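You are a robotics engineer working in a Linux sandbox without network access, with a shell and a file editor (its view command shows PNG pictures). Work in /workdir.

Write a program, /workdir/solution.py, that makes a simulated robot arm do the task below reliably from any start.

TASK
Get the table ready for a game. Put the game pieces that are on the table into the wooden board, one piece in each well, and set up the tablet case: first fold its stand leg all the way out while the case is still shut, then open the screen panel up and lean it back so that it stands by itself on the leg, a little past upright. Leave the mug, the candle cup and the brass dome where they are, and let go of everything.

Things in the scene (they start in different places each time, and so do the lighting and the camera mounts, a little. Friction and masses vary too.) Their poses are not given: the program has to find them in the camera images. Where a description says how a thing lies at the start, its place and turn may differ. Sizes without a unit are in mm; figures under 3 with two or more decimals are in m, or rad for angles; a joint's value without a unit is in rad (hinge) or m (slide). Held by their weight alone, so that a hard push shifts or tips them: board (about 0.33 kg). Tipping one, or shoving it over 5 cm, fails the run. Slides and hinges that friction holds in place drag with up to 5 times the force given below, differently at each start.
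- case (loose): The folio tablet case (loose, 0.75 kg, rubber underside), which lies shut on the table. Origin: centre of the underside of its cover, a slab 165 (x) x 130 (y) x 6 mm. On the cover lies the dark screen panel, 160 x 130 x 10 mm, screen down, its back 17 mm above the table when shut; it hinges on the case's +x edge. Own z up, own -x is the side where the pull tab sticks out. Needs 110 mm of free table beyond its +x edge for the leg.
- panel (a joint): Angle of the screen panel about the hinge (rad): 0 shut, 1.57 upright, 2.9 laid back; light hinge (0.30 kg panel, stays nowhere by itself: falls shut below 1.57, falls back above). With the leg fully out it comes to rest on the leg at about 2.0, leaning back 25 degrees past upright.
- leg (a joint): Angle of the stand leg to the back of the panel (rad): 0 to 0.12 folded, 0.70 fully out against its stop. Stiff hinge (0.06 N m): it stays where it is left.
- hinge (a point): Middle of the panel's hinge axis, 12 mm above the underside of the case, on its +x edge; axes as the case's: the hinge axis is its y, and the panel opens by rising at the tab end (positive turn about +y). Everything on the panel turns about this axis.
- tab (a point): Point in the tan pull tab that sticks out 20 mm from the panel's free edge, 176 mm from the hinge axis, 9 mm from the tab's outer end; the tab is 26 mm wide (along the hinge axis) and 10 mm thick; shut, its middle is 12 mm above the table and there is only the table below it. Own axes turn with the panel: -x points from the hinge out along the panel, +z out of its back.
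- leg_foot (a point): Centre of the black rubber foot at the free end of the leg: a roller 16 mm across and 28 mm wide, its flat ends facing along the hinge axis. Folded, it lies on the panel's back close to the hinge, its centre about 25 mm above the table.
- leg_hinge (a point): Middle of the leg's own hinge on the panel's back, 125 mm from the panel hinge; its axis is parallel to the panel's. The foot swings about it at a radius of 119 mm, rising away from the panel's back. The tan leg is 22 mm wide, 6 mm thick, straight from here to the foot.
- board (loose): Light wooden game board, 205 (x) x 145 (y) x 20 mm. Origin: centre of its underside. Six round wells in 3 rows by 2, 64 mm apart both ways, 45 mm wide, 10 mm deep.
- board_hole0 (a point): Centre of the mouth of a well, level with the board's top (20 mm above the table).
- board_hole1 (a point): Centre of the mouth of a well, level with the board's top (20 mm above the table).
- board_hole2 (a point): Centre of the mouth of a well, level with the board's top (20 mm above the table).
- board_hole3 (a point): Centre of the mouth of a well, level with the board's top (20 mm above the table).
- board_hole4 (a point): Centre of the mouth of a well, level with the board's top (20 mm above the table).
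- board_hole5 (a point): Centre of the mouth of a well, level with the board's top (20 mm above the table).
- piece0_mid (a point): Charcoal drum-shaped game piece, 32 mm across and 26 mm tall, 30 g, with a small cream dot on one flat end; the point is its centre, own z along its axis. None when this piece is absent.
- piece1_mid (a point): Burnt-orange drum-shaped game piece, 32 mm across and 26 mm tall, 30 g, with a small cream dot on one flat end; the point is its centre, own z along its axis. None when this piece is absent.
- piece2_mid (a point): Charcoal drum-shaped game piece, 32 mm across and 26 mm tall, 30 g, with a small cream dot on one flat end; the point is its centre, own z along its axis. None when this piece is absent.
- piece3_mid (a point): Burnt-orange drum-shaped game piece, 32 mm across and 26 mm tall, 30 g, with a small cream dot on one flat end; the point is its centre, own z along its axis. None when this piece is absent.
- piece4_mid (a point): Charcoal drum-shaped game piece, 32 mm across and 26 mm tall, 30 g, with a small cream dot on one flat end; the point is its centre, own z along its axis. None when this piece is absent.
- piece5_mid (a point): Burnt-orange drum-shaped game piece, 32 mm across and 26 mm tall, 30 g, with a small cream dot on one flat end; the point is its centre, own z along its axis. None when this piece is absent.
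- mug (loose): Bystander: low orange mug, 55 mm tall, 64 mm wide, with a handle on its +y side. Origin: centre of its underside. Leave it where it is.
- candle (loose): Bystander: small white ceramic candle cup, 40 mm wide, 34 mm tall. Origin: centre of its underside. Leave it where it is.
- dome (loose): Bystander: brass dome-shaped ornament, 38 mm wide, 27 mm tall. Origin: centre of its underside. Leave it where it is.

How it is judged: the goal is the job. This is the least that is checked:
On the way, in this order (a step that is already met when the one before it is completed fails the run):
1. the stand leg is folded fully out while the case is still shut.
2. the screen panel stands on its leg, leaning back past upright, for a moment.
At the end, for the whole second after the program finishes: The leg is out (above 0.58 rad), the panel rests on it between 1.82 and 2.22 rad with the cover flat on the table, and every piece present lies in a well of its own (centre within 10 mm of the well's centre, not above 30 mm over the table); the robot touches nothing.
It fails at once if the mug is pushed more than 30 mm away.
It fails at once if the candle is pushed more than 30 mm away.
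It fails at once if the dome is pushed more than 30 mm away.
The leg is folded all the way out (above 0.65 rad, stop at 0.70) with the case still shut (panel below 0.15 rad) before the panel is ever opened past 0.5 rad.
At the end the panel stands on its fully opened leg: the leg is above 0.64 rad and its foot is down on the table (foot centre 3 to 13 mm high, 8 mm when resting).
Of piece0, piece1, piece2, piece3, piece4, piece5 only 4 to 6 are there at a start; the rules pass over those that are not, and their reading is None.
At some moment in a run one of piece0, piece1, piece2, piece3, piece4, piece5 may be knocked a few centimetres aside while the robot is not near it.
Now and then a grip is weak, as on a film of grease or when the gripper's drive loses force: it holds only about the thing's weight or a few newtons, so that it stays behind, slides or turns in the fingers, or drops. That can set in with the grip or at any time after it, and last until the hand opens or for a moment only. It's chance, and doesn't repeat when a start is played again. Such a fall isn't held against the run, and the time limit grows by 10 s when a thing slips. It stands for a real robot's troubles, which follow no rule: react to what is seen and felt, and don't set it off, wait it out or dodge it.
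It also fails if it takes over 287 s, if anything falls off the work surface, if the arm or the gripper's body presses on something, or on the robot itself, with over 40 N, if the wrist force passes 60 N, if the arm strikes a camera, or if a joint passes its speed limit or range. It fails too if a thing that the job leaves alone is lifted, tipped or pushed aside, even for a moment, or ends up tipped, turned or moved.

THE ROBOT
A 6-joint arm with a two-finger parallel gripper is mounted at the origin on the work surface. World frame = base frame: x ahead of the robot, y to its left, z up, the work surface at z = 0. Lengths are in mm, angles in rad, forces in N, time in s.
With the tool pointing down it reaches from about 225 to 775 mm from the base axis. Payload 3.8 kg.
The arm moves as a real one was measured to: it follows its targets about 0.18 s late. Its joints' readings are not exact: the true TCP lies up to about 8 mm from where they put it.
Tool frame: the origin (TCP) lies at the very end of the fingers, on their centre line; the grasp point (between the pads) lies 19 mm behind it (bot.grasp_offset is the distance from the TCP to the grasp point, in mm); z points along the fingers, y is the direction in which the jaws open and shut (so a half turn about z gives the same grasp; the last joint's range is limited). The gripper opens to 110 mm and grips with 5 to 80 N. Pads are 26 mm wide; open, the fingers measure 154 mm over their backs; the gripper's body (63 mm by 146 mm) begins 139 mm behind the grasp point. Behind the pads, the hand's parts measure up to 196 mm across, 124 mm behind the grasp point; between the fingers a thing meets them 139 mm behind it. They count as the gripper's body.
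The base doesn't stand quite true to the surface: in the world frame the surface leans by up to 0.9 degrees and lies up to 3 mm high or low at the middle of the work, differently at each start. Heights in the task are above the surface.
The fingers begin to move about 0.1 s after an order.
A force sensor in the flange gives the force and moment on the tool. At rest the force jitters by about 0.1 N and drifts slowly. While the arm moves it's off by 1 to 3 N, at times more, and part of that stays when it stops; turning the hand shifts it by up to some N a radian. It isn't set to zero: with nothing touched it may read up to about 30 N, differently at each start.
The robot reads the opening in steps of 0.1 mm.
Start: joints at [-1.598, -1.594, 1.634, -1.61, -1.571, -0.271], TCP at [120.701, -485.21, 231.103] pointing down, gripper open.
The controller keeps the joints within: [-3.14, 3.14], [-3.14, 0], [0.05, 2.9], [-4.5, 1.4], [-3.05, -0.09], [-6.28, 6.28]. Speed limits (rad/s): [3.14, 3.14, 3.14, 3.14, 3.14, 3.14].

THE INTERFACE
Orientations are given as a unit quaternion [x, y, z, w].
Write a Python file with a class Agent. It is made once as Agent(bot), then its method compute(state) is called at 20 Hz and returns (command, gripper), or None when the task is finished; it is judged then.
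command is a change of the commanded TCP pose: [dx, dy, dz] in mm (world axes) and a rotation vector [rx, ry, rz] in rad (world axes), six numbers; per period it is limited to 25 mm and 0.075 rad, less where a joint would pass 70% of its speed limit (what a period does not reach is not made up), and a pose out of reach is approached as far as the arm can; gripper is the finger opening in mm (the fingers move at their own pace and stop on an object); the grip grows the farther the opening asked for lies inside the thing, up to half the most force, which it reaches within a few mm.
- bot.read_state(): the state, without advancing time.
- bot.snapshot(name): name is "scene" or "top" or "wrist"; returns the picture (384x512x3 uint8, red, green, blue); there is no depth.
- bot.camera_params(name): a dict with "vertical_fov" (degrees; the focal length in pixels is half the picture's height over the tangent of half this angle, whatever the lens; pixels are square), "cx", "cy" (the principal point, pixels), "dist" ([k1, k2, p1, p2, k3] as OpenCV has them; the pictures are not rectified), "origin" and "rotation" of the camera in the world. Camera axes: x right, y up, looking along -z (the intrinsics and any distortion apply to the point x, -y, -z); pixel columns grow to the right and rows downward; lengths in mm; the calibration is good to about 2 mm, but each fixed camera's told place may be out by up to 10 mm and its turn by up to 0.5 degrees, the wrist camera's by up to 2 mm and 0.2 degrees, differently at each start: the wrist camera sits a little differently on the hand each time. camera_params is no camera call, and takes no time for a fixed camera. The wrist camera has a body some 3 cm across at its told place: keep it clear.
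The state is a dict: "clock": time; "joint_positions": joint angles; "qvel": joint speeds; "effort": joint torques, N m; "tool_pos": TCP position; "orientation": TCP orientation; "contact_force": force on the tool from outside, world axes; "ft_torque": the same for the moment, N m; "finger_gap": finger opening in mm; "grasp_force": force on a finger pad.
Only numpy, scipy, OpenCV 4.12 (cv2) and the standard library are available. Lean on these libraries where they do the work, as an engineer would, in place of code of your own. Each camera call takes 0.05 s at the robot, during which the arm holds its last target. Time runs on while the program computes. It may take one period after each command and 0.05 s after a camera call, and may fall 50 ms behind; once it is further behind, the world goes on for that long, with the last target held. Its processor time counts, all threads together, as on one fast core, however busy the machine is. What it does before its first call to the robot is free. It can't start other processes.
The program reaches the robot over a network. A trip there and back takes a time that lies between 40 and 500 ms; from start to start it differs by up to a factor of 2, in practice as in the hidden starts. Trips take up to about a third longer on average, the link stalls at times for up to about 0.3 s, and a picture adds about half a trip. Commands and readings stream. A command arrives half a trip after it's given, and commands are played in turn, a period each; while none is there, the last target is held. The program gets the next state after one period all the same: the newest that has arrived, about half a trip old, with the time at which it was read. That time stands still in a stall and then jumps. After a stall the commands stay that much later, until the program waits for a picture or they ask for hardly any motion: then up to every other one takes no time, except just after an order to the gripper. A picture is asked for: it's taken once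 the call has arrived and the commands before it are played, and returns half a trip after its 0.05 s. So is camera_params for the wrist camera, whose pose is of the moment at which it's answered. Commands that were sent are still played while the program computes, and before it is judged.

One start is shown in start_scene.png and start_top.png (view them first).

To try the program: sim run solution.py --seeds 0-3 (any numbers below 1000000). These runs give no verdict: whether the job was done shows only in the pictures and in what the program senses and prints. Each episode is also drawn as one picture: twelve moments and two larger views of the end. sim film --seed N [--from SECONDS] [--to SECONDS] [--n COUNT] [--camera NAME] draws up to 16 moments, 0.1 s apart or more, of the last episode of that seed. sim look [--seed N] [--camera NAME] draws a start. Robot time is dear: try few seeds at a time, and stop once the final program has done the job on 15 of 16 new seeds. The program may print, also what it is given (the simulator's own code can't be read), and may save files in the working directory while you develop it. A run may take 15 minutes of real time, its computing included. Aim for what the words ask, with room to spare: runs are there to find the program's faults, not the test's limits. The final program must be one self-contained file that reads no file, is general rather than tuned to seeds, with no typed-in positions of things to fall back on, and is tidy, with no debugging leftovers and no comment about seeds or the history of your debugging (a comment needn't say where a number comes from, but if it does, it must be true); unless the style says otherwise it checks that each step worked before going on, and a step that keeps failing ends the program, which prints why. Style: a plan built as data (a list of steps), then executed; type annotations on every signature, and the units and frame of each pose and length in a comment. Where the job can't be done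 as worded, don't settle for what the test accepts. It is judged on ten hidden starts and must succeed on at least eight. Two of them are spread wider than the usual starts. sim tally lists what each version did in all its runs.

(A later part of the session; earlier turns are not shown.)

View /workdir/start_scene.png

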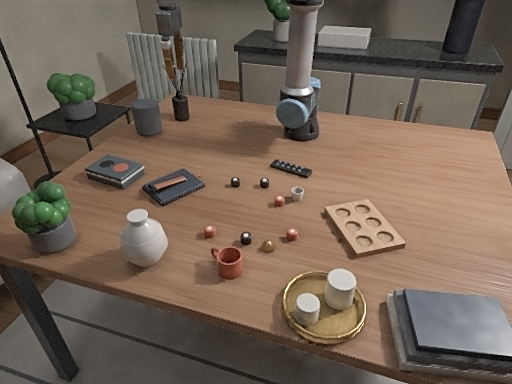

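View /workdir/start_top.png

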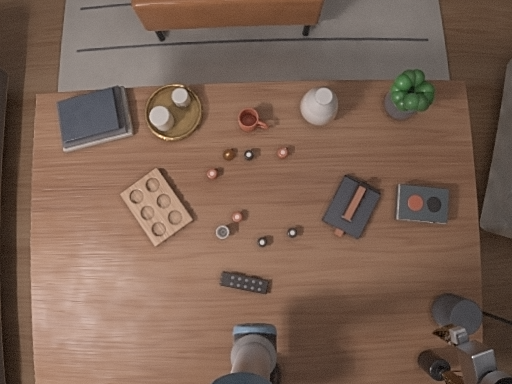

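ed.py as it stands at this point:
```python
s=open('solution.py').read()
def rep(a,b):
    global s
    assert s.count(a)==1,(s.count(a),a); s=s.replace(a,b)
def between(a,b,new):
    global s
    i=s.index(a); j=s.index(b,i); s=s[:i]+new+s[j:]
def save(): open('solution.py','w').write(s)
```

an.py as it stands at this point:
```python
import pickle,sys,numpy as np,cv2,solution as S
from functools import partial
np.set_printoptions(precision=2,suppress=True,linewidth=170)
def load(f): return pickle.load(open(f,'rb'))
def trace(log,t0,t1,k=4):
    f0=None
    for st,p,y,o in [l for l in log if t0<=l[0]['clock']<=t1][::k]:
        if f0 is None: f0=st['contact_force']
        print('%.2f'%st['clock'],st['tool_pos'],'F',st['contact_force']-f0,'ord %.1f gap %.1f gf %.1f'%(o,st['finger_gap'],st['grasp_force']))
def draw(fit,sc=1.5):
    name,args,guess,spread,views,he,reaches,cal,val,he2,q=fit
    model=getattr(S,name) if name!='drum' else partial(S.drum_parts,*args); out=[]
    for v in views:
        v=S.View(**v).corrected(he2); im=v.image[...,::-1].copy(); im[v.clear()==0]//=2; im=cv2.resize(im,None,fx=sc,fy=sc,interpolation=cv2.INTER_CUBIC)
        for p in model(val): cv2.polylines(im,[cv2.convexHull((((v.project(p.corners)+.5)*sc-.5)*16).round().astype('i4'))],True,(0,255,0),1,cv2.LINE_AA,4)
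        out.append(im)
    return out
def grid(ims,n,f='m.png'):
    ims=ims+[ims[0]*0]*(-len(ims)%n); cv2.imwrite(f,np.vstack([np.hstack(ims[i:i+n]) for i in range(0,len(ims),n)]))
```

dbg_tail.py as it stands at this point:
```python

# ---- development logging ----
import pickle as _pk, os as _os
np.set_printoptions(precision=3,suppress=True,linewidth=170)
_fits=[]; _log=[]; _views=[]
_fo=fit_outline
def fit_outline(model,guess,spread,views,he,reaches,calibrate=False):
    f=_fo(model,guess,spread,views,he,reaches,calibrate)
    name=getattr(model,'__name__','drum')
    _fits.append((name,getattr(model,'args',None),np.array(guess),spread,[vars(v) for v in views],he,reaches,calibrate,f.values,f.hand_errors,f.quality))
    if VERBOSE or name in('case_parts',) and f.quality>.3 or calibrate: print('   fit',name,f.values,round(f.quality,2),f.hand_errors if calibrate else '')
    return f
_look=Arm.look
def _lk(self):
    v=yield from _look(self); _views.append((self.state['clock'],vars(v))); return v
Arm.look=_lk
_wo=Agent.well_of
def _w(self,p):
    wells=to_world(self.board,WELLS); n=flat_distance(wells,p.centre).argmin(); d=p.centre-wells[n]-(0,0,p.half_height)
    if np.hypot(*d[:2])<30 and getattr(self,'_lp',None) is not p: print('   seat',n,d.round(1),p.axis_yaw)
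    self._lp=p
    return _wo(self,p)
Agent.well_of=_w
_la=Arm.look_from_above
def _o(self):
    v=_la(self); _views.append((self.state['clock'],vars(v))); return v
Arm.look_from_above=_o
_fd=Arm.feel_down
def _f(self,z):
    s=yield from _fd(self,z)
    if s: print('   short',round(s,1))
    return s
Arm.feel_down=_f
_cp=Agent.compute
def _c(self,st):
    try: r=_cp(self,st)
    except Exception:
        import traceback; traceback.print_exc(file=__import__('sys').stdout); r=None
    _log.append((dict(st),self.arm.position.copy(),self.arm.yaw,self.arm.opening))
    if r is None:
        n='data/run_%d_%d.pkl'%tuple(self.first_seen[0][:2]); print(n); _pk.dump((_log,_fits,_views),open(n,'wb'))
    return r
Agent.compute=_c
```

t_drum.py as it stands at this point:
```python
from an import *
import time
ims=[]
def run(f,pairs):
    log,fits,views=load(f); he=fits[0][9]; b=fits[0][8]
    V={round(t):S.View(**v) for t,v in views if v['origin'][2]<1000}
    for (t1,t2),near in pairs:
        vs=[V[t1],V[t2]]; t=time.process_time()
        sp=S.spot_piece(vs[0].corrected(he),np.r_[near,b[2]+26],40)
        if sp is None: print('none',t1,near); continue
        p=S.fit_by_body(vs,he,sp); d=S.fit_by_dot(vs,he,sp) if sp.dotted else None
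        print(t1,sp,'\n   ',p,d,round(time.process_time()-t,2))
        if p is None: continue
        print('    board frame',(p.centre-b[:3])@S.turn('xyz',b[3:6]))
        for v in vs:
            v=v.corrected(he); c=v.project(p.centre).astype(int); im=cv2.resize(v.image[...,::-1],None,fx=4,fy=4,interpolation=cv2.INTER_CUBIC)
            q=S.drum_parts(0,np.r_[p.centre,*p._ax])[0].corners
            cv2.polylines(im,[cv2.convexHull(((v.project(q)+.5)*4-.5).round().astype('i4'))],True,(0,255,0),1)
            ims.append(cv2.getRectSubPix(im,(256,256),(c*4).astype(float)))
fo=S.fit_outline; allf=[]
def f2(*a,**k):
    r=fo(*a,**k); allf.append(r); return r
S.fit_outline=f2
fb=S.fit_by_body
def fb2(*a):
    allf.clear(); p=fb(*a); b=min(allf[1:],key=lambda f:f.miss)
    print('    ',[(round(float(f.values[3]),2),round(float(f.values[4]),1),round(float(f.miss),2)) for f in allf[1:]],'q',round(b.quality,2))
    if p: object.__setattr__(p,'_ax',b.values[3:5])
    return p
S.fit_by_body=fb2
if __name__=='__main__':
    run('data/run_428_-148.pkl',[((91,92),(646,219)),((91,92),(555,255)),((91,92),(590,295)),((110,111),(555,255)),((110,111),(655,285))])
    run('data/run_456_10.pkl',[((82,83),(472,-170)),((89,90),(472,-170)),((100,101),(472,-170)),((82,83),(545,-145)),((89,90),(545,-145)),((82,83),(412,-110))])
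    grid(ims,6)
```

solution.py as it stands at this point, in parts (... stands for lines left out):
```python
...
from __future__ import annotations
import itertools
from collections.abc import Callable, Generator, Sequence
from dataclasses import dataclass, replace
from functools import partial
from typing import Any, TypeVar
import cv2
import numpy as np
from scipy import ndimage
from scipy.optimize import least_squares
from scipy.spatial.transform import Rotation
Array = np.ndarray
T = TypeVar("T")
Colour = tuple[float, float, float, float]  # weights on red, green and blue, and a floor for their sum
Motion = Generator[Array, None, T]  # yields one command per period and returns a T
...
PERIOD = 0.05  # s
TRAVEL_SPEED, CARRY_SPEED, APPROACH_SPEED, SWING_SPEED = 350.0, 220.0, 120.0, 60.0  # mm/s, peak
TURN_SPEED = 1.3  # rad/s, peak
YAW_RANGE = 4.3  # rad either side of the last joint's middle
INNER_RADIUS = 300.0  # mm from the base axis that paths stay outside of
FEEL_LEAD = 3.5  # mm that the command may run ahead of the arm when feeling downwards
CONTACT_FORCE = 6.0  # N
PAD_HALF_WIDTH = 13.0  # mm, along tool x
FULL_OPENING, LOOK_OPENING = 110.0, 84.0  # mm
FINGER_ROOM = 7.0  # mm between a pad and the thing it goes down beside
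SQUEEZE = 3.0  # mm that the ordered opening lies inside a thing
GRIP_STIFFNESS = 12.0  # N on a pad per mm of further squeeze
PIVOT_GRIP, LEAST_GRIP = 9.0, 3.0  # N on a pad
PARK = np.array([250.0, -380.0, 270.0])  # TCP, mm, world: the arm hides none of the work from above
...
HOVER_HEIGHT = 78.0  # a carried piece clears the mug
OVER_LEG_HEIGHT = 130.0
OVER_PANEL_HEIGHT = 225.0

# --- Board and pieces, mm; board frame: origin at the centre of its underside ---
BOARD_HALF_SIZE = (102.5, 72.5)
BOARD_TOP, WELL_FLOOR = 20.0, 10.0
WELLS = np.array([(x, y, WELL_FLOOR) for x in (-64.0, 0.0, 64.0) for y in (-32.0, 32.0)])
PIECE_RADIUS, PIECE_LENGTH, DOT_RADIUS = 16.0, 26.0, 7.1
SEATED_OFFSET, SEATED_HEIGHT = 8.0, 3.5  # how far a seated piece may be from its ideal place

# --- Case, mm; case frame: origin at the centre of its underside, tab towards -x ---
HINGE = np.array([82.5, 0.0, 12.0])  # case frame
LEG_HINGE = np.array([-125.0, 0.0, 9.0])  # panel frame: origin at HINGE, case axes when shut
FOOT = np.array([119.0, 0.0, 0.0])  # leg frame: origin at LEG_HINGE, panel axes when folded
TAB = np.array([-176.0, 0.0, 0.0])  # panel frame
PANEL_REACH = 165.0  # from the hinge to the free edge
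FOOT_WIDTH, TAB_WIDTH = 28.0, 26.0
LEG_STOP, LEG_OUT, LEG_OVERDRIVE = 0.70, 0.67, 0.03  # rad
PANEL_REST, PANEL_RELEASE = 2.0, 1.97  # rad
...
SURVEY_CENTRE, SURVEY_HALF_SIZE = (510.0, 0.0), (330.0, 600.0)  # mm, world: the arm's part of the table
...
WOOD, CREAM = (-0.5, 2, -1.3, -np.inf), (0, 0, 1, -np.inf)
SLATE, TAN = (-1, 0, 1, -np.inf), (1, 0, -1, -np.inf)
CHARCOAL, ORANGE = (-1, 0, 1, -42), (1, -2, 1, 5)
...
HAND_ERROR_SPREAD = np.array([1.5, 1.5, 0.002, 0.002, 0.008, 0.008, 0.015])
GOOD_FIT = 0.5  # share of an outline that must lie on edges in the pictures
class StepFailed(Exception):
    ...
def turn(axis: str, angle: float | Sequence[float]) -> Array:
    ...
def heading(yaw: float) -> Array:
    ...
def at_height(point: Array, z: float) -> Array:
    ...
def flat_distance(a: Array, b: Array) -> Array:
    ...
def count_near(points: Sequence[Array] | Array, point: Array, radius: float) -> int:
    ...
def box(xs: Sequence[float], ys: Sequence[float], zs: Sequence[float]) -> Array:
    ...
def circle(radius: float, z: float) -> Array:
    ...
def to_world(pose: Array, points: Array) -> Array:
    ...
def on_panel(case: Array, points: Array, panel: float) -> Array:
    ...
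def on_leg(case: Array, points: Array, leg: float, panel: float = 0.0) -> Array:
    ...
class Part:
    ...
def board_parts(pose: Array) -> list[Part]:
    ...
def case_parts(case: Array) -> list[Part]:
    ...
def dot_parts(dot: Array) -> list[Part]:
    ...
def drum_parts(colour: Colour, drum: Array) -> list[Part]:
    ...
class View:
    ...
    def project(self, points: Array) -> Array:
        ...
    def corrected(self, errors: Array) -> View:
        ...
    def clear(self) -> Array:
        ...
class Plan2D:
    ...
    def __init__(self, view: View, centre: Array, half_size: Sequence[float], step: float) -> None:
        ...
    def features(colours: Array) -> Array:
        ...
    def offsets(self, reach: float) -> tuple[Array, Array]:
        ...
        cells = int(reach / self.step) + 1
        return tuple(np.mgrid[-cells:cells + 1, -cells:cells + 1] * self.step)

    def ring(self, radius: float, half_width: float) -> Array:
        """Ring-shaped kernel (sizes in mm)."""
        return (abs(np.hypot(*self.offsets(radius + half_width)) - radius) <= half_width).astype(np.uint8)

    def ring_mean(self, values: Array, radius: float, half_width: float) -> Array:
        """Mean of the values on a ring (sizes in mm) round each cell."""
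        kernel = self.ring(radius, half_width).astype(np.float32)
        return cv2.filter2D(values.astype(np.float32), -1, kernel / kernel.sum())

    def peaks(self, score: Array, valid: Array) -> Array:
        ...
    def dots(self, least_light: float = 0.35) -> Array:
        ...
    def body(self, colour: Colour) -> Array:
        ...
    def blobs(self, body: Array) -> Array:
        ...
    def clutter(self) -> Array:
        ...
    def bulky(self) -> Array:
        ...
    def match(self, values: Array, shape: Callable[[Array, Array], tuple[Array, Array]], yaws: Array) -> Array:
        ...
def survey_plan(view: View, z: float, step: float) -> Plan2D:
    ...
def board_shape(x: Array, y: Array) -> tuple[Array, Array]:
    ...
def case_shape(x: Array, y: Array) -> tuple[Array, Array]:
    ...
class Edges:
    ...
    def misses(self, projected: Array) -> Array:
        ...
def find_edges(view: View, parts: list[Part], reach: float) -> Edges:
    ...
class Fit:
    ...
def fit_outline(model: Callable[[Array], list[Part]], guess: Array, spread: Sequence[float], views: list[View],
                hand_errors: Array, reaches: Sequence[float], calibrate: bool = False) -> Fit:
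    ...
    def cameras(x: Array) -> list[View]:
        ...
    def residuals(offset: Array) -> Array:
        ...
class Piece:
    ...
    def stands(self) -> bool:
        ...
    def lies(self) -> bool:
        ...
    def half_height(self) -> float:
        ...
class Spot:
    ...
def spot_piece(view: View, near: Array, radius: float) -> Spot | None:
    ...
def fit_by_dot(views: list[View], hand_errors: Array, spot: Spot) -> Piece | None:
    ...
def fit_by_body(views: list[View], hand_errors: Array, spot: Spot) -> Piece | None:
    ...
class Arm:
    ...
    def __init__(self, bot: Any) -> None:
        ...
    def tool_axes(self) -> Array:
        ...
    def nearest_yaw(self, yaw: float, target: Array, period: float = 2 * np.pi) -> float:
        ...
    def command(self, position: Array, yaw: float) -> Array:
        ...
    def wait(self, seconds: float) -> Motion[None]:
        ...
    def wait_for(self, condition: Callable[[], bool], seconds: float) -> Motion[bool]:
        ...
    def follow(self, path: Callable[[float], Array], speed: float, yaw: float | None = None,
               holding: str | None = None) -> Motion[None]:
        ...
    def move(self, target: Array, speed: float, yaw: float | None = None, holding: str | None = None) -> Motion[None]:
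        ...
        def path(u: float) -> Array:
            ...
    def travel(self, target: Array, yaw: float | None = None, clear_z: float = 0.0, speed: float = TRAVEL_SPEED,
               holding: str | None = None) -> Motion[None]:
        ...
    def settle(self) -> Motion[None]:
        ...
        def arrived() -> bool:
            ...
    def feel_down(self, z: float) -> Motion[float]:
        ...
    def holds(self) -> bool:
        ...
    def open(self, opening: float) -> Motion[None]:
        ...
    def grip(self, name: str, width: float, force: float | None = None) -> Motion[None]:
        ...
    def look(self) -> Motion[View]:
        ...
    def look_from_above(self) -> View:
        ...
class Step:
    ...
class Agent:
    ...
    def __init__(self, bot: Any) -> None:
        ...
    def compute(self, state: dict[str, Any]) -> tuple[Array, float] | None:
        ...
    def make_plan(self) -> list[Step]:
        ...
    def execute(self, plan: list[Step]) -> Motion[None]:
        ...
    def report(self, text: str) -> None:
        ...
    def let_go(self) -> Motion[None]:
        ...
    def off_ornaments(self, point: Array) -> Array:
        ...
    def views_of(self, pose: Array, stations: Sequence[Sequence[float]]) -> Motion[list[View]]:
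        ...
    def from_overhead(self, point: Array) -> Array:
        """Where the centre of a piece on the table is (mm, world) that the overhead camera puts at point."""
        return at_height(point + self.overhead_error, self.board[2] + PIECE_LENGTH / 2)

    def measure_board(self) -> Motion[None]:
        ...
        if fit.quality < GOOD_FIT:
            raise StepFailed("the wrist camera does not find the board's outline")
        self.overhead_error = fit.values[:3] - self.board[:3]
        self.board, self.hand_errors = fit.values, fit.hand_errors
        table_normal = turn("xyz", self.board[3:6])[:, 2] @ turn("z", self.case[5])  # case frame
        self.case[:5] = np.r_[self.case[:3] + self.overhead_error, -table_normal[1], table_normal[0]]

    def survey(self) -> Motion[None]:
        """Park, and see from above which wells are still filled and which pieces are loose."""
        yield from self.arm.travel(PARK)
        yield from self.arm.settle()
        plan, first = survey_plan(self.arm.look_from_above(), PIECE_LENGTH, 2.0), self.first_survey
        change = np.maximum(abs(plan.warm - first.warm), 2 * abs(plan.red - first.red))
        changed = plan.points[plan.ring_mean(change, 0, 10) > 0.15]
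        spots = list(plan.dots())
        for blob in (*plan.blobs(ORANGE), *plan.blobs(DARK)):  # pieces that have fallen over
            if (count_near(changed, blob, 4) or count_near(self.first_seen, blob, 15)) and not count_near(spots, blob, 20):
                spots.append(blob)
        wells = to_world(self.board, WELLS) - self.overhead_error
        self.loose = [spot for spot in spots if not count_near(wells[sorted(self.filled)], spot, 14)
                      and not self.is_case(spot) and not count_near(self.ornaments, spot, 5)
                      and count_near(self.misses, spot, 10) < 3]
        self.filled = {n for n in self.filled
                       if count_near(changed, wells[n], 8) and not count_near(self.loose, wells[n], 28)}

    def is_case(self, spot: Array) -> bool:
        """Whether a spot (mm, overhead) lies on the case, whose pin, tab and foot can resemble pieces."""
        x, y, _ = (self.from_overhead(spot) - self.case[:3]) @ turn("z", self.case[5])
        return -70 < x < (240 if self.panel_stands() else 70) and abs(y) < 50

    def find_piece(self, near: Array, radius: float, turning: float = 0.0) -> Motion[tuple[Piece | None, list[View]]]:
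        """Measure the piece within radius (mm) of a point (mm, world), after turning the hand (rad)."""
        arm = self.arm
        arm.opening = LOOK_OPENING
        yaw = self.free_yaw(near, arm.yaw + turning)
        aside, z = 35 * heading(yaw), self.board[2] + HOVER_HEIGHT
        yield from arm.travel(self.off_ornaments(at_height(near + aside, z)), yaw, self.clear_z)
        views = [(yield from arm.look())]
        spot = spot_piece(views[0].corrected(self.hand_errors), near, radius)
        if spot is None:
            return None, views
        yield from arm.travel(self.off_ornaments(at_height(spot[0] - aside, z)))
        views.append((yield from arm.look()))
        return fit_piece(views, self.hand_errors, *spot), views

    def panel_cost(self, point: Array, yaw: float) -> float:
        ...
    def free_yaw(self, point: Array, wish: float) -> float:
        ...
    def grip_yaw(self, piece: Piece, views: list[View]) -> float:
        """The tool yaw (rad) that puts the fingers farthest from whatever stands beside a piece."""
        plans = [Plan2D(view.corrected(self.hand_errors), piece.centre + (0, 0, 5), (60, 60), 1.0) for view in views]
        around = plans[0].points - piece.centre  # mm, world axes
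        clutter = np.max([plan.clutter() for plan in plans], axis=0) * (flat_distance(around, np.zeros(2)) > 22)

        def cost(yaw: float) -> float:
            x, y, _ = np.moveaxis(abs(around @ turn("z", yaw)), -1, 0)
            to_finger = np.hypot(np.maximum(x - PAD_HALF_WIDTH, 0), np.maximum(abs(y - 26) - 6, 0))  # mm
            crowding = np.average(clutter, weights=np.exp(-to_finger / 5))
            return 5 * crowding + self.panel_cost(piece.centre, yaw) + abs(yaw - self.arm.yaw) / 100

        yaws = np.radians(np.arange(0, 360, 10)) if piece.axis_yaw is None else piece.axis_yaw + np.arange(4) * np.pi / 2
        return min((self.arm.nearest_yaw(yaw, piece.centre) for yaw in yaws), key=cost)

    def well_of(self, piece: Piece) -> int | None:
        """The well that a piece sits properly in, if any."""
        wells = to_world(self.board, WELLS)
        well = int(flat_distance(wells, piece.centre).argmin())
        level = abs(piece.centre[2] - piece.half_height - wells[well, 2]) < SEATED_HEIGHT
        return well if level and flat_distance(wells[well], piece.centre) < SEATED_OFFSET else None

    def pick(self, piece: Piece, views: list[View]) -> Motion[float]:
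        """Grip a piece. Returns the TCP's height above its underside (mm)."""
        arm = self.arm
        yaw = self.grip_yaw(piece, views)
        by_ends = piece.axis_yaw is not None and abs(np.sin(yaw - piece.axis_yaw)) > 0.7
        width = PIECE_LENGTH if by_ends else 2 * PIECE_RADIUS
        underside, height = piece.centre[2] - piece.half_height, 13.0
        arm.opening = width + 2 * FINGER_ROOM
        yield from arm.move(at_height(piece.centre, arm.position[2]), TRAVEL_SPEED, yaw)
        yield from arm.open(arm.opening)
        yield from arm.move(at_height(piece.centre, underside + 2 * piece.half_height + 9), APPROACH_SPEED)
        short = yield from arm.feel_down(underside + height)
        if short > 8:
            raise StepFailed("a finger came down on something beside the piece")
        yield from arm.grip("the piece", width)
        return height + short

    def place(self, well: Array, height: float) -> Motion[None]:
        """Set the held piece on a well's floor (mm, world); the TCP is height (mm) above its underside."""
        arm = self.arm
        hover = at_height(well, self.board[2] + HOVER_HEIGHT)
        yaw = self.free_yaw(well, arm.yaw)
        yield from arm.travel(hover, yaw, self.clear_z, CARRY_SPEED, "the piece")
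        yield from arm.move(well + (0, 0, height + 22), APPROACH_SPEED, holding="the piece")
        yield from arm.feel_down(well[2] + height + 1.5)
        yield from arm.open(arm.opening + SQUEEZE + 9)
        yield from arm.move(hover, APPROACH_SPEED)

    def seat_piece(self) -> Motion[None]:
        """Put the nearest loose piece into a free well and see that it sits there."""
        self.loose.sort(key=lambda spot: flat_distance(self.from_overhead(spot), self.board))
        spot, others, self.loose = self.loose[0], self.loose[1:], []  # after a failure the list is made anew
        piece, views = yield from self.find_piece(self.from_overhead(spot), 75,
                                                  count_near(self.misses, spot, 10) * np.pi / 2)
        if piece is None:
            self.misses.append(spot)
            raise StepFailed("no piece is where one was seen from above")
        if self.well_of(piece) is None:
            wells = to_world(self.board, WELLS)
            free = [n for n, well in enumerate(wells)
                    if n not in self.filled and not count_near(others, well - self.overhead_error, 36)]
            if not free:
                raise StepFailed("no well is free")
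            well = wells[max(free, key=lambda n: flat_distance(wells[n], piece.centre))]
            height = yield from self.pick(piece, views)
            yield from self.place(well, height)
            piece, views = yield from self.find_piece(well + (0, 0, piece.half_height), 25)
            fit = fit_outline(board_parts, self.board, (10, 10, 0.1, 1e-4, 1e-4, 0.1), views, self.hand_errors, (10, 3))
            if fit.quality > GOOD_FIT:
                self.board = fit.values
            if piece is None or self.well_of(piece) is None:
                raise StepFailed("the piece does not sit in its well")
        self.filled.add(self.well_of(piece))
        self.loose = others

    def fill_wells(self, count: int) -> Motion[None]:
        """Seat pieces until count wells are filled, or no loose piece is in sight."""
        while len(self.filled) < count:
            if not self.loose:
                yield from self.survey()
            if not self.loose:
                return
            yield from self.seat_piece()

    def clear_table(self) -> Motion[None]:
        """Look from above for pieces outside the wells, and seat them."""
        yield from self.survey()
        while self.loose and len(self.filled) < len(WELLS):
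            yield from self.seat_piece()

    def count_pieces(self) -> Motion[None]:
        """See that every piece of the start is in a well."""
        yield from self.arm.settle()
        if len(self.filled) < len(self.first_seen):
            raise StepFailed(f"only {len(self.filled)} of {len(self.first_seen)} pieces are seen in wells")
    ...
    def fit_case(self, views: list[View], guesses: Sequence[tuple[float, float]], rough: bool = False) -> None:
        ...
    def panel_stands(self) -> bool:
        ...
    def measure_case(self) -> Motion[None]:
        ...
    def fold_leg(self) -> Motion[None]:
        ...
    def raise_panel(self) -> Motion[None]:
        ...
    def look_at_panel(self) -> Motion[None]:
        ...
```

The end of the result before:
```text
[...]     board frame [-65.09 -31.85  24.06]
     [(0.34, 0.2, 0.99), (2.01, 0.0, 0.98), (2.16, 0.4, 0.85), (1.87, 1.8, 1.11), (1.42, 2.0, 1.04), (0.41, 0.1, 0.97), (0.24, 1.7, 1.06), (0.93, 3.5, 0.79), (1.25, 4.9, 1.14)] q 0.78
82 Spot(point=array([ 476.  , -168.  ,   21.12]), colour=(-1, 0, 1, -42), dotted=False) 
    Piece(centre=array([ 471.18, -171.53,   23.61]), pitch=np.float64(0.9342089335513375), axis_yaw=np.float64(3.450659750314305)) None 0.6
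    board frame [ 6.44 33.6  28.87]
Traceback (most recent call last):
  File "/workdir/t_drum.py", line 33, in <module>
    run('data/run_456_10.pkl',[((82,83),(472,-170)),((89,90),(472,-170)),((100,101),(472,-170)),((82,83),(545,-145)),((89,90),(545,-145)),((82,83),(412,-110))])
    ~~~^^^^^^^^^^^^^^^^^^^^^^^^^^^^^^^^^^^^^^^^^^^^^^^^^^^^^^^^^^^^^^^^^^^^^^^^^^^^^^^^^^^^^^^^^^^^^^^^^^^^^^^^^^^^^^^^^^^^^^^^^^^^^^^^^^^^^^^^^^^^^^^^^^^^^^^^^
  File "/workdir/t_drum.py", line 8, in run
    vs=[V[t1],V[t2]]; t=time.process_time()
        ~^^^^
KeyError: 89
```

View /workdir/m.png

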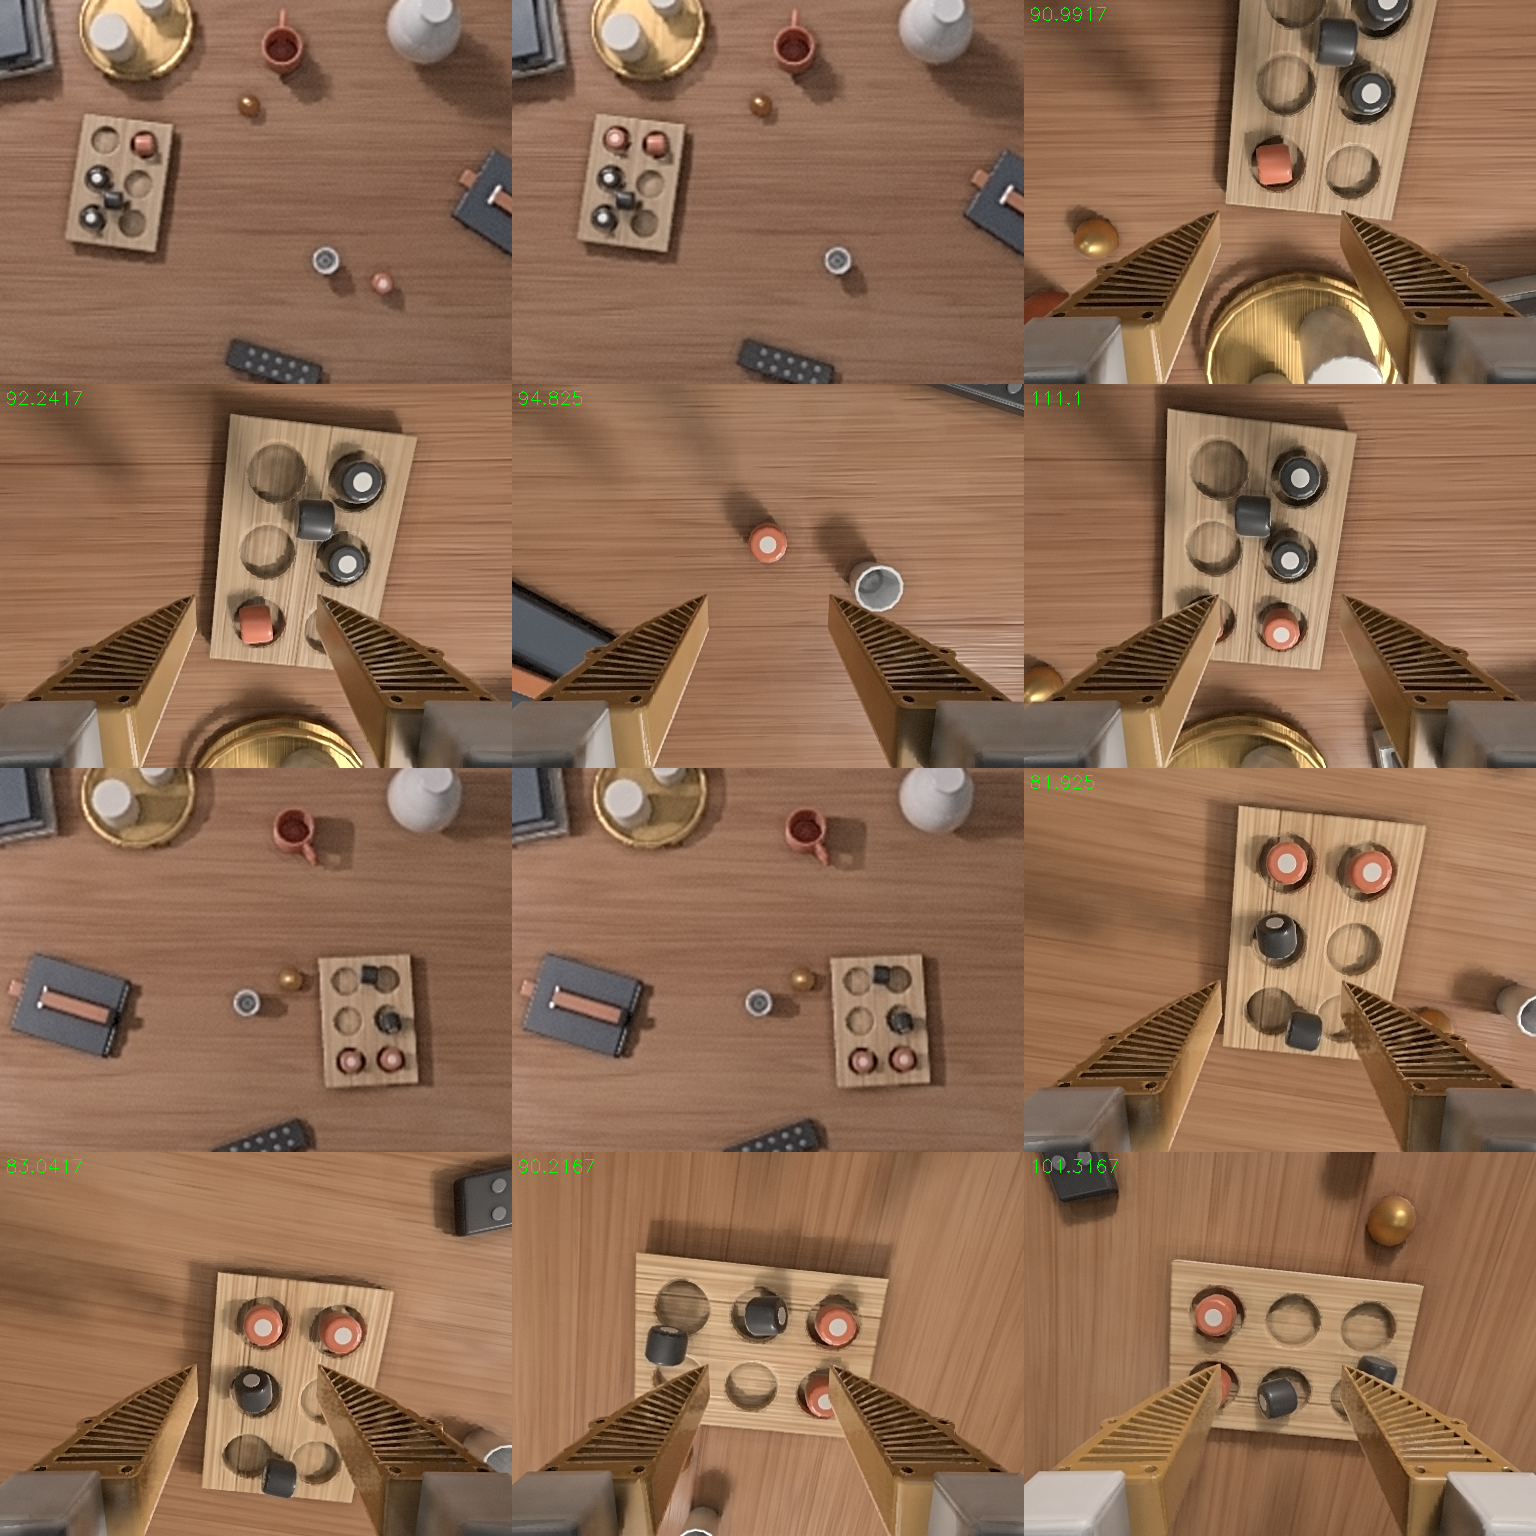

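```bash
cd /workdir; sed -i 's/(89,90)/(90,91)/g' t_drum.py; python3 - <<'E'
from ed import *
between('''    def survey(self''','''    def is_case(''','''    def survey(self) -> Motion[None]:
        """Park, and see from above which wells are still filled and which pieces are loose."""
        yield from self.arm.travel(PARK)
        yield from self.arm.settle()
        plan, first = survey_plan(self.arm.look_from_above(), PIECE_LENGTH, 2.0), self.first_survey
        change = np.maximum(abs(plan.warm - first.warm), 2 * abs(plan.red - first.red))
        changed = (plan.ring_mean(change, 0, 10) > 0.12) & first.seen
        wells = to_world(self.board, WELLS) - self.overhead_error
        seated = wells[sorted(self.filled)]
        spots = [dot for dot in plan.dots() if not count_near(seated, dot, 14)]
        unexplained = (changed | plan.around(self.first_seen, 20)) & ~plan.around([*seated, *spots], 22)
        for colour in (ORANGE, CHARCOAL):  # pieces that have fallen over
            spots += [blob for blob in plan.blobs(plan.body(colour) & unexplained) if not count_near(spots, blob, 22)]
        self.loose = [spot for spot in spots if not self.is_case(spot) and not count_near(self.ornaments, spot, 5)
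                      and count_near(self.misses, spot, 10) < 3]
        self.filled = {n for n in self.filled if changed[plan.around([wells[n]], 8)].any()
                       and not count_near(self.loose, wells[n], 26)}

''')
rep('''    def ring_mean(''','''    def around(self, points: Sequence[Array], radius: float) -> Array:
        """Mask of the cells within a radius (mm) of any of the points (mm, world)."""
        return (flat_distance(self.points[..., None, :], np.reshape(points, (-1, 3))) < radius).any(axis=-1)

    def ring_mean(''')
rep('''        spot = spot_piece(views[0].corrected(self.hand_errors), near, radius)
''','''        spot = spot_piece(views[0].corrected(self.hand_errors), at_height(near, self.board[2] + PIECE_LENGTH), radius)
''')
rep("at_height(spot[0] - aside, z)","at_height(spot.point - aside, z)")
rep('''        return fit_piece(views, self.hand_errors, *spot), views
''','''        piece = fit_by_dot(views, self.hand_errors, spot) if spot.dotted else None
        may_be_tilted = piece and self.on_board(piece.centre) and self.well_of(piece) is None
        return (piece if piece and not may_be_tilted else fit_by_body(views, self.hand_errors, spot)), views

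    def on_board(self, point: Array) -> bool:
        """Whether a point (mm, world) is over the board or its edge."""
        return bool((abs((point - self.board[:3]) @ turn("z", self.board[5]))[:2] < np.add(BOARD_HALF_SIZE, 10)).all())
''')
rep('''        yaws = np.radians(np.arange(0, 360, 10)) if piece.axis_yaw is None else piece.axis_yaw + np.arange(4) * np.pi / 2
''','''        if piece.stands():
            yaws = np.radians(np.arange(0, 360, 10))
        else:  # across its axis, or by its ends as well if it lies flat
            yaws = piece.axis_yaw + np.radians(np.arange(0, 360, 90 if piece.lies() else 180))
''')
between('''    def well_of(''','''    def fill_wells(''','''    def well_of(self, piece: Piece) -> int | None:
        """The well that a piece sits properly in, if any."""
        wells = to_world(self.board, WELLS)
        well = int(flat_distance(wells, piece.centre).argmin())
        level = abs(piece.centre[2] - piece.half_height() - wells[well, 2]) < SEATED_HEIGHT
        centred = flat_distance(wells[well], piece.centre) < SEATED_OFFSET
        return well if level and centred and (piece.stands() or piece.lies()) else None

    def pick(self, piece: Piece, views: list[View]) -> Motion[float]:
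        """Grip a piece. Returns the TCP's height above its lowest point (mm)."""
        arm = self.arm
        yaw = self.grip_yaw(piece, views)
        by_ends = piece.lies() and abs(np.sin(yaw - piece.axis_yaw)) > 0.7
        width = PIECE_LENGTH if by_ends else 2 * PIECE_RADIUS
        bottom, top = piece.centre[2] - piece.half_height(), piece.centre[2] + piece.half_height()
        grip_z = bottom + GRIP_HEIGHT
        if self.on_board(piece.centre):
            grip_z = max(grip_z, self.board[2] + BOARD_TOP + 3)
        arm.opening = width + 2 * FINGER_ROOM
        yield from arm.move(at_height(piece.centre, arm.position[2]), TRAVEL_SPEED, yaw)
        yield from arm.open(arm.opening)
        yield from arm.move(at_height(piece.centre, top + 8), APPROACH_SPEED)
        short = yield from arm.feel_down(grip_z)
        if grip_z + short > top - 7:
            raise StepFailed("a finger came down on something")
        yield from arm.grip("the piece", width)
        return grip_z + short - bottom

    def place(self, ground: Array, height: float) -> Motion[None]:
        """Set the held piece down at a point (mm, world); the TCP is height (mm) above its lowest point."""
        arm = self.arm
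        hover = at_height(ground, self.board[2] + HOVER_HEIGHT)
        yield from arm.travel(hover, self.free_yaw(ground, arm.yaw), self.clear_z, CARRY_SPEED, "the piece")
        yield from arm.move(ground + (0, 0, height + 20), APPROACH_SPEED, holding="the piece")
        yield from arm.feel_down(ground[2] + height + 1.5)
        yield from arm.open(arm.opening + SQUEEZE + 9)
        yield from arm.move(hover, APPROACH_SPEED)

    def bare_spot(self, others: list[Array]) -> Array:
        """A roomy place on the table (mm, world) near the board, clear of the other pieces (mm, overhead)."""
        plan = self.first_survey
        taken = ((plan.clutter() > 0.5) & ~plan.around(self.first_seen, 26)) | plan.around(others, PIECE_RADIUS)
        room = ndimage.distance_transform_edt(~taken & plan.seen, sampling=plan.step)  # mm
        reachable = abs(flat_distance(plan.points, np.zeros(2)) - 500) < 170
        score = np.where(reachable, np.minimum(room, 70) - flat_distance(plan.points, self.board) / 20, -np.inf)
        return self.from_overhead(plan.points[np.unravel_index(score.argmax(), score.shape)])

    def seat_piece(self) -> Motion[None]:
        """Put the loose piece nearest the board into a free well and see that it sits there."""
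        self.loose.sort(key=lambda spot: flat_distance(self.from_overhead(spot), self.board))
        spot, others, self.loose = self.loose[0], self.loose[1:], []  # after a failure the list is made anew
        turning = count_near(self.misses, spot, 10) * np.pi / 2
        piece, views = yield from self.find_piece(self.from_overhead(spot), 75, turning)
        if piece and not (piece.stands() or piece.lies()):  # a tilted piece falls flat on the open table
            ground = self.bare_spot(others)
            yield from self.place(ground, (yield from self.pick(piece, views)))
            piece, views = yield from self.find_piece(ground, 50)
        if piece is None:
            self.misses.append(spot)
            raise StepFailed("the piece is not where it was last seen")
        if self.well_of(piece) is None:
            free = [well for n, well in enumerate(to_world(self.board, WELLS))
                    if n not in self.filled and not count_near(others, well - self.overhead_error, 36)]
            if not free:
                raise StepFailed("no well is free")
            well = max(free, key=lambda well: flat_distance(well, piece.centre))
            yield from self.place(well, (yield from self.pick(piece, views)))
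            piece, views = yield from self.find_piece(well, 25)
            fit = fit_outline(board_parts, self.board, (10, 10, 0.1, 1e-4, 1e-4, 0.1), views, self.hand_errors, (10, 3))
            if fit.quality > GOOD_FIT:
                self.board = fit.values
            if piece is None or self.well_of(piece) is None:
                raise StepFailed("the piece does not sit in its well")
        self.filled.add(self.well_of(piece))
        self.loose = others

''')
rep("SEATED_OFFSET, SEATED_HEIGHT = 8.0, 3.5","GRIP_HEIGHT = 13.0  # of the TCP above a piece's lowest point\nSEATED_OFFSET, SEATED_HEIGHT = 7.5, 3.0")
rep('''        """Where the centre of a piece on the table is (mm, world) that the overhead camera puts at point."""
        return at_height(point + self.overhead_error, self.board[2] + PIECE_LENGTH / 2)
''','''        """The point on the table (mm, world) under one that the overhead camera gives."""
        point, normal = point + self.overhead_error, turn("xyz", self.board[3:6])[:, 2]
        return point - (0, 0, (point - self.board[:3]) @ normal)
''')
save()
d=open('dbg_tail.py').read().replace("p.half_height)","p.half_height())").replace("p.axis_yaw)","round(p.pitch,2))").replace("f.hand_errors,f.quality))","f.hand_errors,f.quality))")
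d+='''
_fp=Agent.find_piece
def _fp2(self,*a):
    p,v=yield from _fp(self,*a)
    if p is None or p.pitch: print('   found',self.arm.state['clock'],a[0].round(),p)
    return p,v
Agent.find_piece=_fp2
'''
open('dbg_tail.py','w').write(d)
E
python3 t_drum.py | tail -24
cat > t_sv.py <<'E'
from an import *
import time
class A:
    def travel(s,*a): return iter(())
    settle=travel
    def look_from_above(s): return s.v
for f,fl in (('data/run_428_-148.pkl',{2,4}),('data/run_456_10.pkl',{4,5})):
    log,fits,views=load(f); tops=[(t,S.View(**v)) for t,v in views if v['origin'][2]>1000]
    a=S.Agent.__new__(S.Agent); a.arm=A(); a.first_survey=S.survey_plan(tops[0][1],26,2.); a.first_seen=list(a.first_survey.dots())
    a.board=fits[0][8]; a.overhead_error=a.board[:3]-fits[0][2][:3]; a.case=[x for x in fits if x[0]=='case_parts'][0][8].copy(); a.misses=[]
    c=S.survey_plan(tops[0][1],20,4.); a.ornaments=np.array([p for p in c.bulky() if min(S.flat_distance(p,a.board),S.flat_distance(p,a.case))>130])
    for t,v in tops[1:]:
        a.arm.v=v; a.filled=set(fl) if t>50 else set(); a.case[7]=2 if t>190 else 0; t0=time.process_time(); list(a.survey()); print(t,a.filled,np.array(a.loose)[:,:2].tolist(),a.bare_spot(a.loose),round(time.process_time()-t0,2))
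E
python3 t_sv.py
```

View /workdir/m.png

```text
     [(0.34, 0.2, 0.99), (2.01, 0.0, 0.98), (2.16, 0.4, 0.85), (1.87, 1.8, 1.11), (1.42, 2.0, 1.04), (0.41, 0.1, 0.97), (0.24, 1.7, 1.06), (0.93, 3.5, 0.79), (1.25, 4.9, 1.14)] q 0.78
82 Spot(point=array([ 476.  , -168.  ,   21.12]), colour=(-1, 0, 1, -42), dotted=False) 
    Piece(centre=array([ 471.18, -171.53,   23.61]), pitch=np.float64(0.9342089335513375), axis_yaw=np.float64(3.450659750314305)) None 0.62
    board frame [ 6.44 33.6  28.87]
     [(-0.04, -0.4, 1.21), (1.89, 0.2, 0.79), (2.43, 0.8, 1.06), (1.69, 1.8, 1.17), (1.72, 2.2, 1.2), (0.79, 0.1, 1.07), (0.88, 1.7, 1.16), (1.2, 3.4, 1.05), (0.47, 4.7, 1.13)] q 0.72
90 Spot(point=array([ 473.  , -172.  ,   21.12]), colour=(-1, 0, 1, -42), dotted=False) 
    Piece(centre=array([ 471.73, -169.47,   19.79]), pitch=np.float64(1.2520770302626412), axis_yaw=np.float64(0.2331559821933793)) None 1.08
    board frame [ 5.78 31.61 25.03]
     [(0.15, -0.3, 1.13), (1.93, 0.3, 0.88), (0.74, 0.8, 1.07), (1.61, 2.0, 1.1), (1.21, 2.5, 1.31), (0.09, -0.2, 1.04), (0.56, 1.3, 1.06), (1.25, 3.5, 0.95), (0.13, 4.8, 1.28)] q 0.68
100 Spot(point=array([ 472.  , -170.  ,   21.12]), colour=(-1, 0, 1, -42), dotted=False) 
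    Piece(centre=array([ 471.46, -170.99,   24.95]), pitch=np.float64(1.2156783356774143), axis_yaw=np.float64(0.305813272966307)) None 1.06
    board frame [ 6.13 33.06 30.2 ]
     [(0.4, -0.5, 1.05), (1.33, -0.1, 1.04), (1.81, 1.3, 1.09), (1.53, 1.6, 0.75), (1.18, 1.6, 1.07), (0.62, 0.3, 1.25), (0.52, 2.8, 1.19), (0.57, 3.5, 1.08), (0.64, 3.5, 1.11)] q 0.81
82 Spot(point=array([ 554.  , -135.  ,   21.12]), colour=(-1, 0, 1, -42), dotted=False) 
    Piece(centre=array([ 549.79, -135.16,   26.1 ]), pitch=np.float64(1.5277971490026627), axis_yaw=np.float64(1.6138625419333488)) None 1.07
    board frame [-74.06   1.6   30.79]
     [(0.22, -0.7, 0.94), (1.53, -0.1, 0.53), (2.85, 0.8, 0.96), (1.41, 1.5, 0.69), (2.4, 2.7, 0.76), (0.9, -0.2, 0.69), (0.8, 1.7, 0.62), (0.67, 3.6, 0.8), (0.33, 4.8, 0.78)] q 0.86
90 Spot(point=array([ 549.  , -131.  ,   21.12]), colour=(-1, 0, 1, -42), dotted=False) 
    Piece(centre=array([ 548.35, -134.49,   24.87]), pitch=np.float64(1.528853033065165), axis_yaw=np.float64(-0.05976367265968607)) None 0.96
    board frame [-72.66   0.87  29.56]
     [(0.04, 0.2, 0.72), (1.66, -0.2, 1.18), (1.96, 0.9, 1.03), (2.25, 1.1, 1.04), (1.76, 2.4, 1.16), (1.04, 0.5, 1.17), (0.01, 2.3, 0.8), (1.39, 2.8, 1.18), (0.79, 4.3, 1.03)] q 0.81
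82 Spot(point=array([ 409.  , -108.  ,   21.12]), colour=(1, -2, 1, 5), dotted=True) 
    Piece(centre=array([ 409.82, -108.55,   20.29]), pitch=np.float64(0.040329480937180834), axis_yaw=np.float64(0.15338931535531874)) Piece(centre=array([ 410.01, -108.65,   19.03]), pitch=0.0, axis_yaw=0.0) 1.11
    board frame [ 64.24 -32.63  25.  ]
30.2333 set() [[428.0, -148.0], [594.0, -160.0], [626.0, -56.0], [692.0, -18.0], [556.0, 280.0]] [563.24 117.29  -0.2 ] 0.84
86.1 {2, 4} [[428.0, -148.0], [648.0, 234.0], [560.0, 282.0]] [563.24 117.29  -0.2 ] 0.8
115.4917 {2, 4} [[660.0, 302.0], [648.0, 235.0], [562.0, 282.0]] [563.24 117.29  -0.2 ] 0.83
116.0917 {2, 4} [[660.0, 302.0], [648.0, 234.0], [560.0, 282.0]] [563.24 117.29  -0.2 ] 0.8
203.7833 {2, 4} [[660.0, 302.0], [648.0, 234.0], [500.0, -576.0], [520.0, -582.0], [534.0, -512.0], [538.0, -468.0], [562.0, 280.0]] [563.24 117.29  -0.2 ] 0.83
27.925 set() [[538.0, 142.0], [656.0, -44.0], [698.0, -172.0], [512.6666666666666, -129.33333333333334]] [ 355.82 -103.32   -4.76] 0.7
78.5 {4, 5} [[482.0, -164.0], [559.0, -136.0]] [ 355.82 -103.32   -4.76] 0.71
86.45 {4, 5} [[806.0, -10.0], [482.0, -165.0], [558.0, -136.0]] [ 355.82 -103.32   -4.76] 0.79
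94.7917 {4, 5} [[807.0, -12.0], [482.0, -164.0], [560.0, -136.0]] [ 355.82 -103.32   -4.76] 0.79
104.875 {4, 5} [[808.0, -10.0], [482.0, -166.0], [558.0, -136.0]] [ 355.82 -103.32   -4.76] 0.78
105.45 {4, 5} [[808.0, -10.0], [482.0, -165.0], [558.0, -136.0]] [ 355.82 -103.32   -4.76] 0.76
105.875 {4, 5} [[482.0, -164.0], [559.0, -136.0]] [ 355.82 -103.32   -4.76] 0.75
202.4833 {4, 5} [[808.0, -11.0], [482.0, -164.0], [558.0, -136.0]] [ 355.82 -103.32   -4.76] 0.76
```

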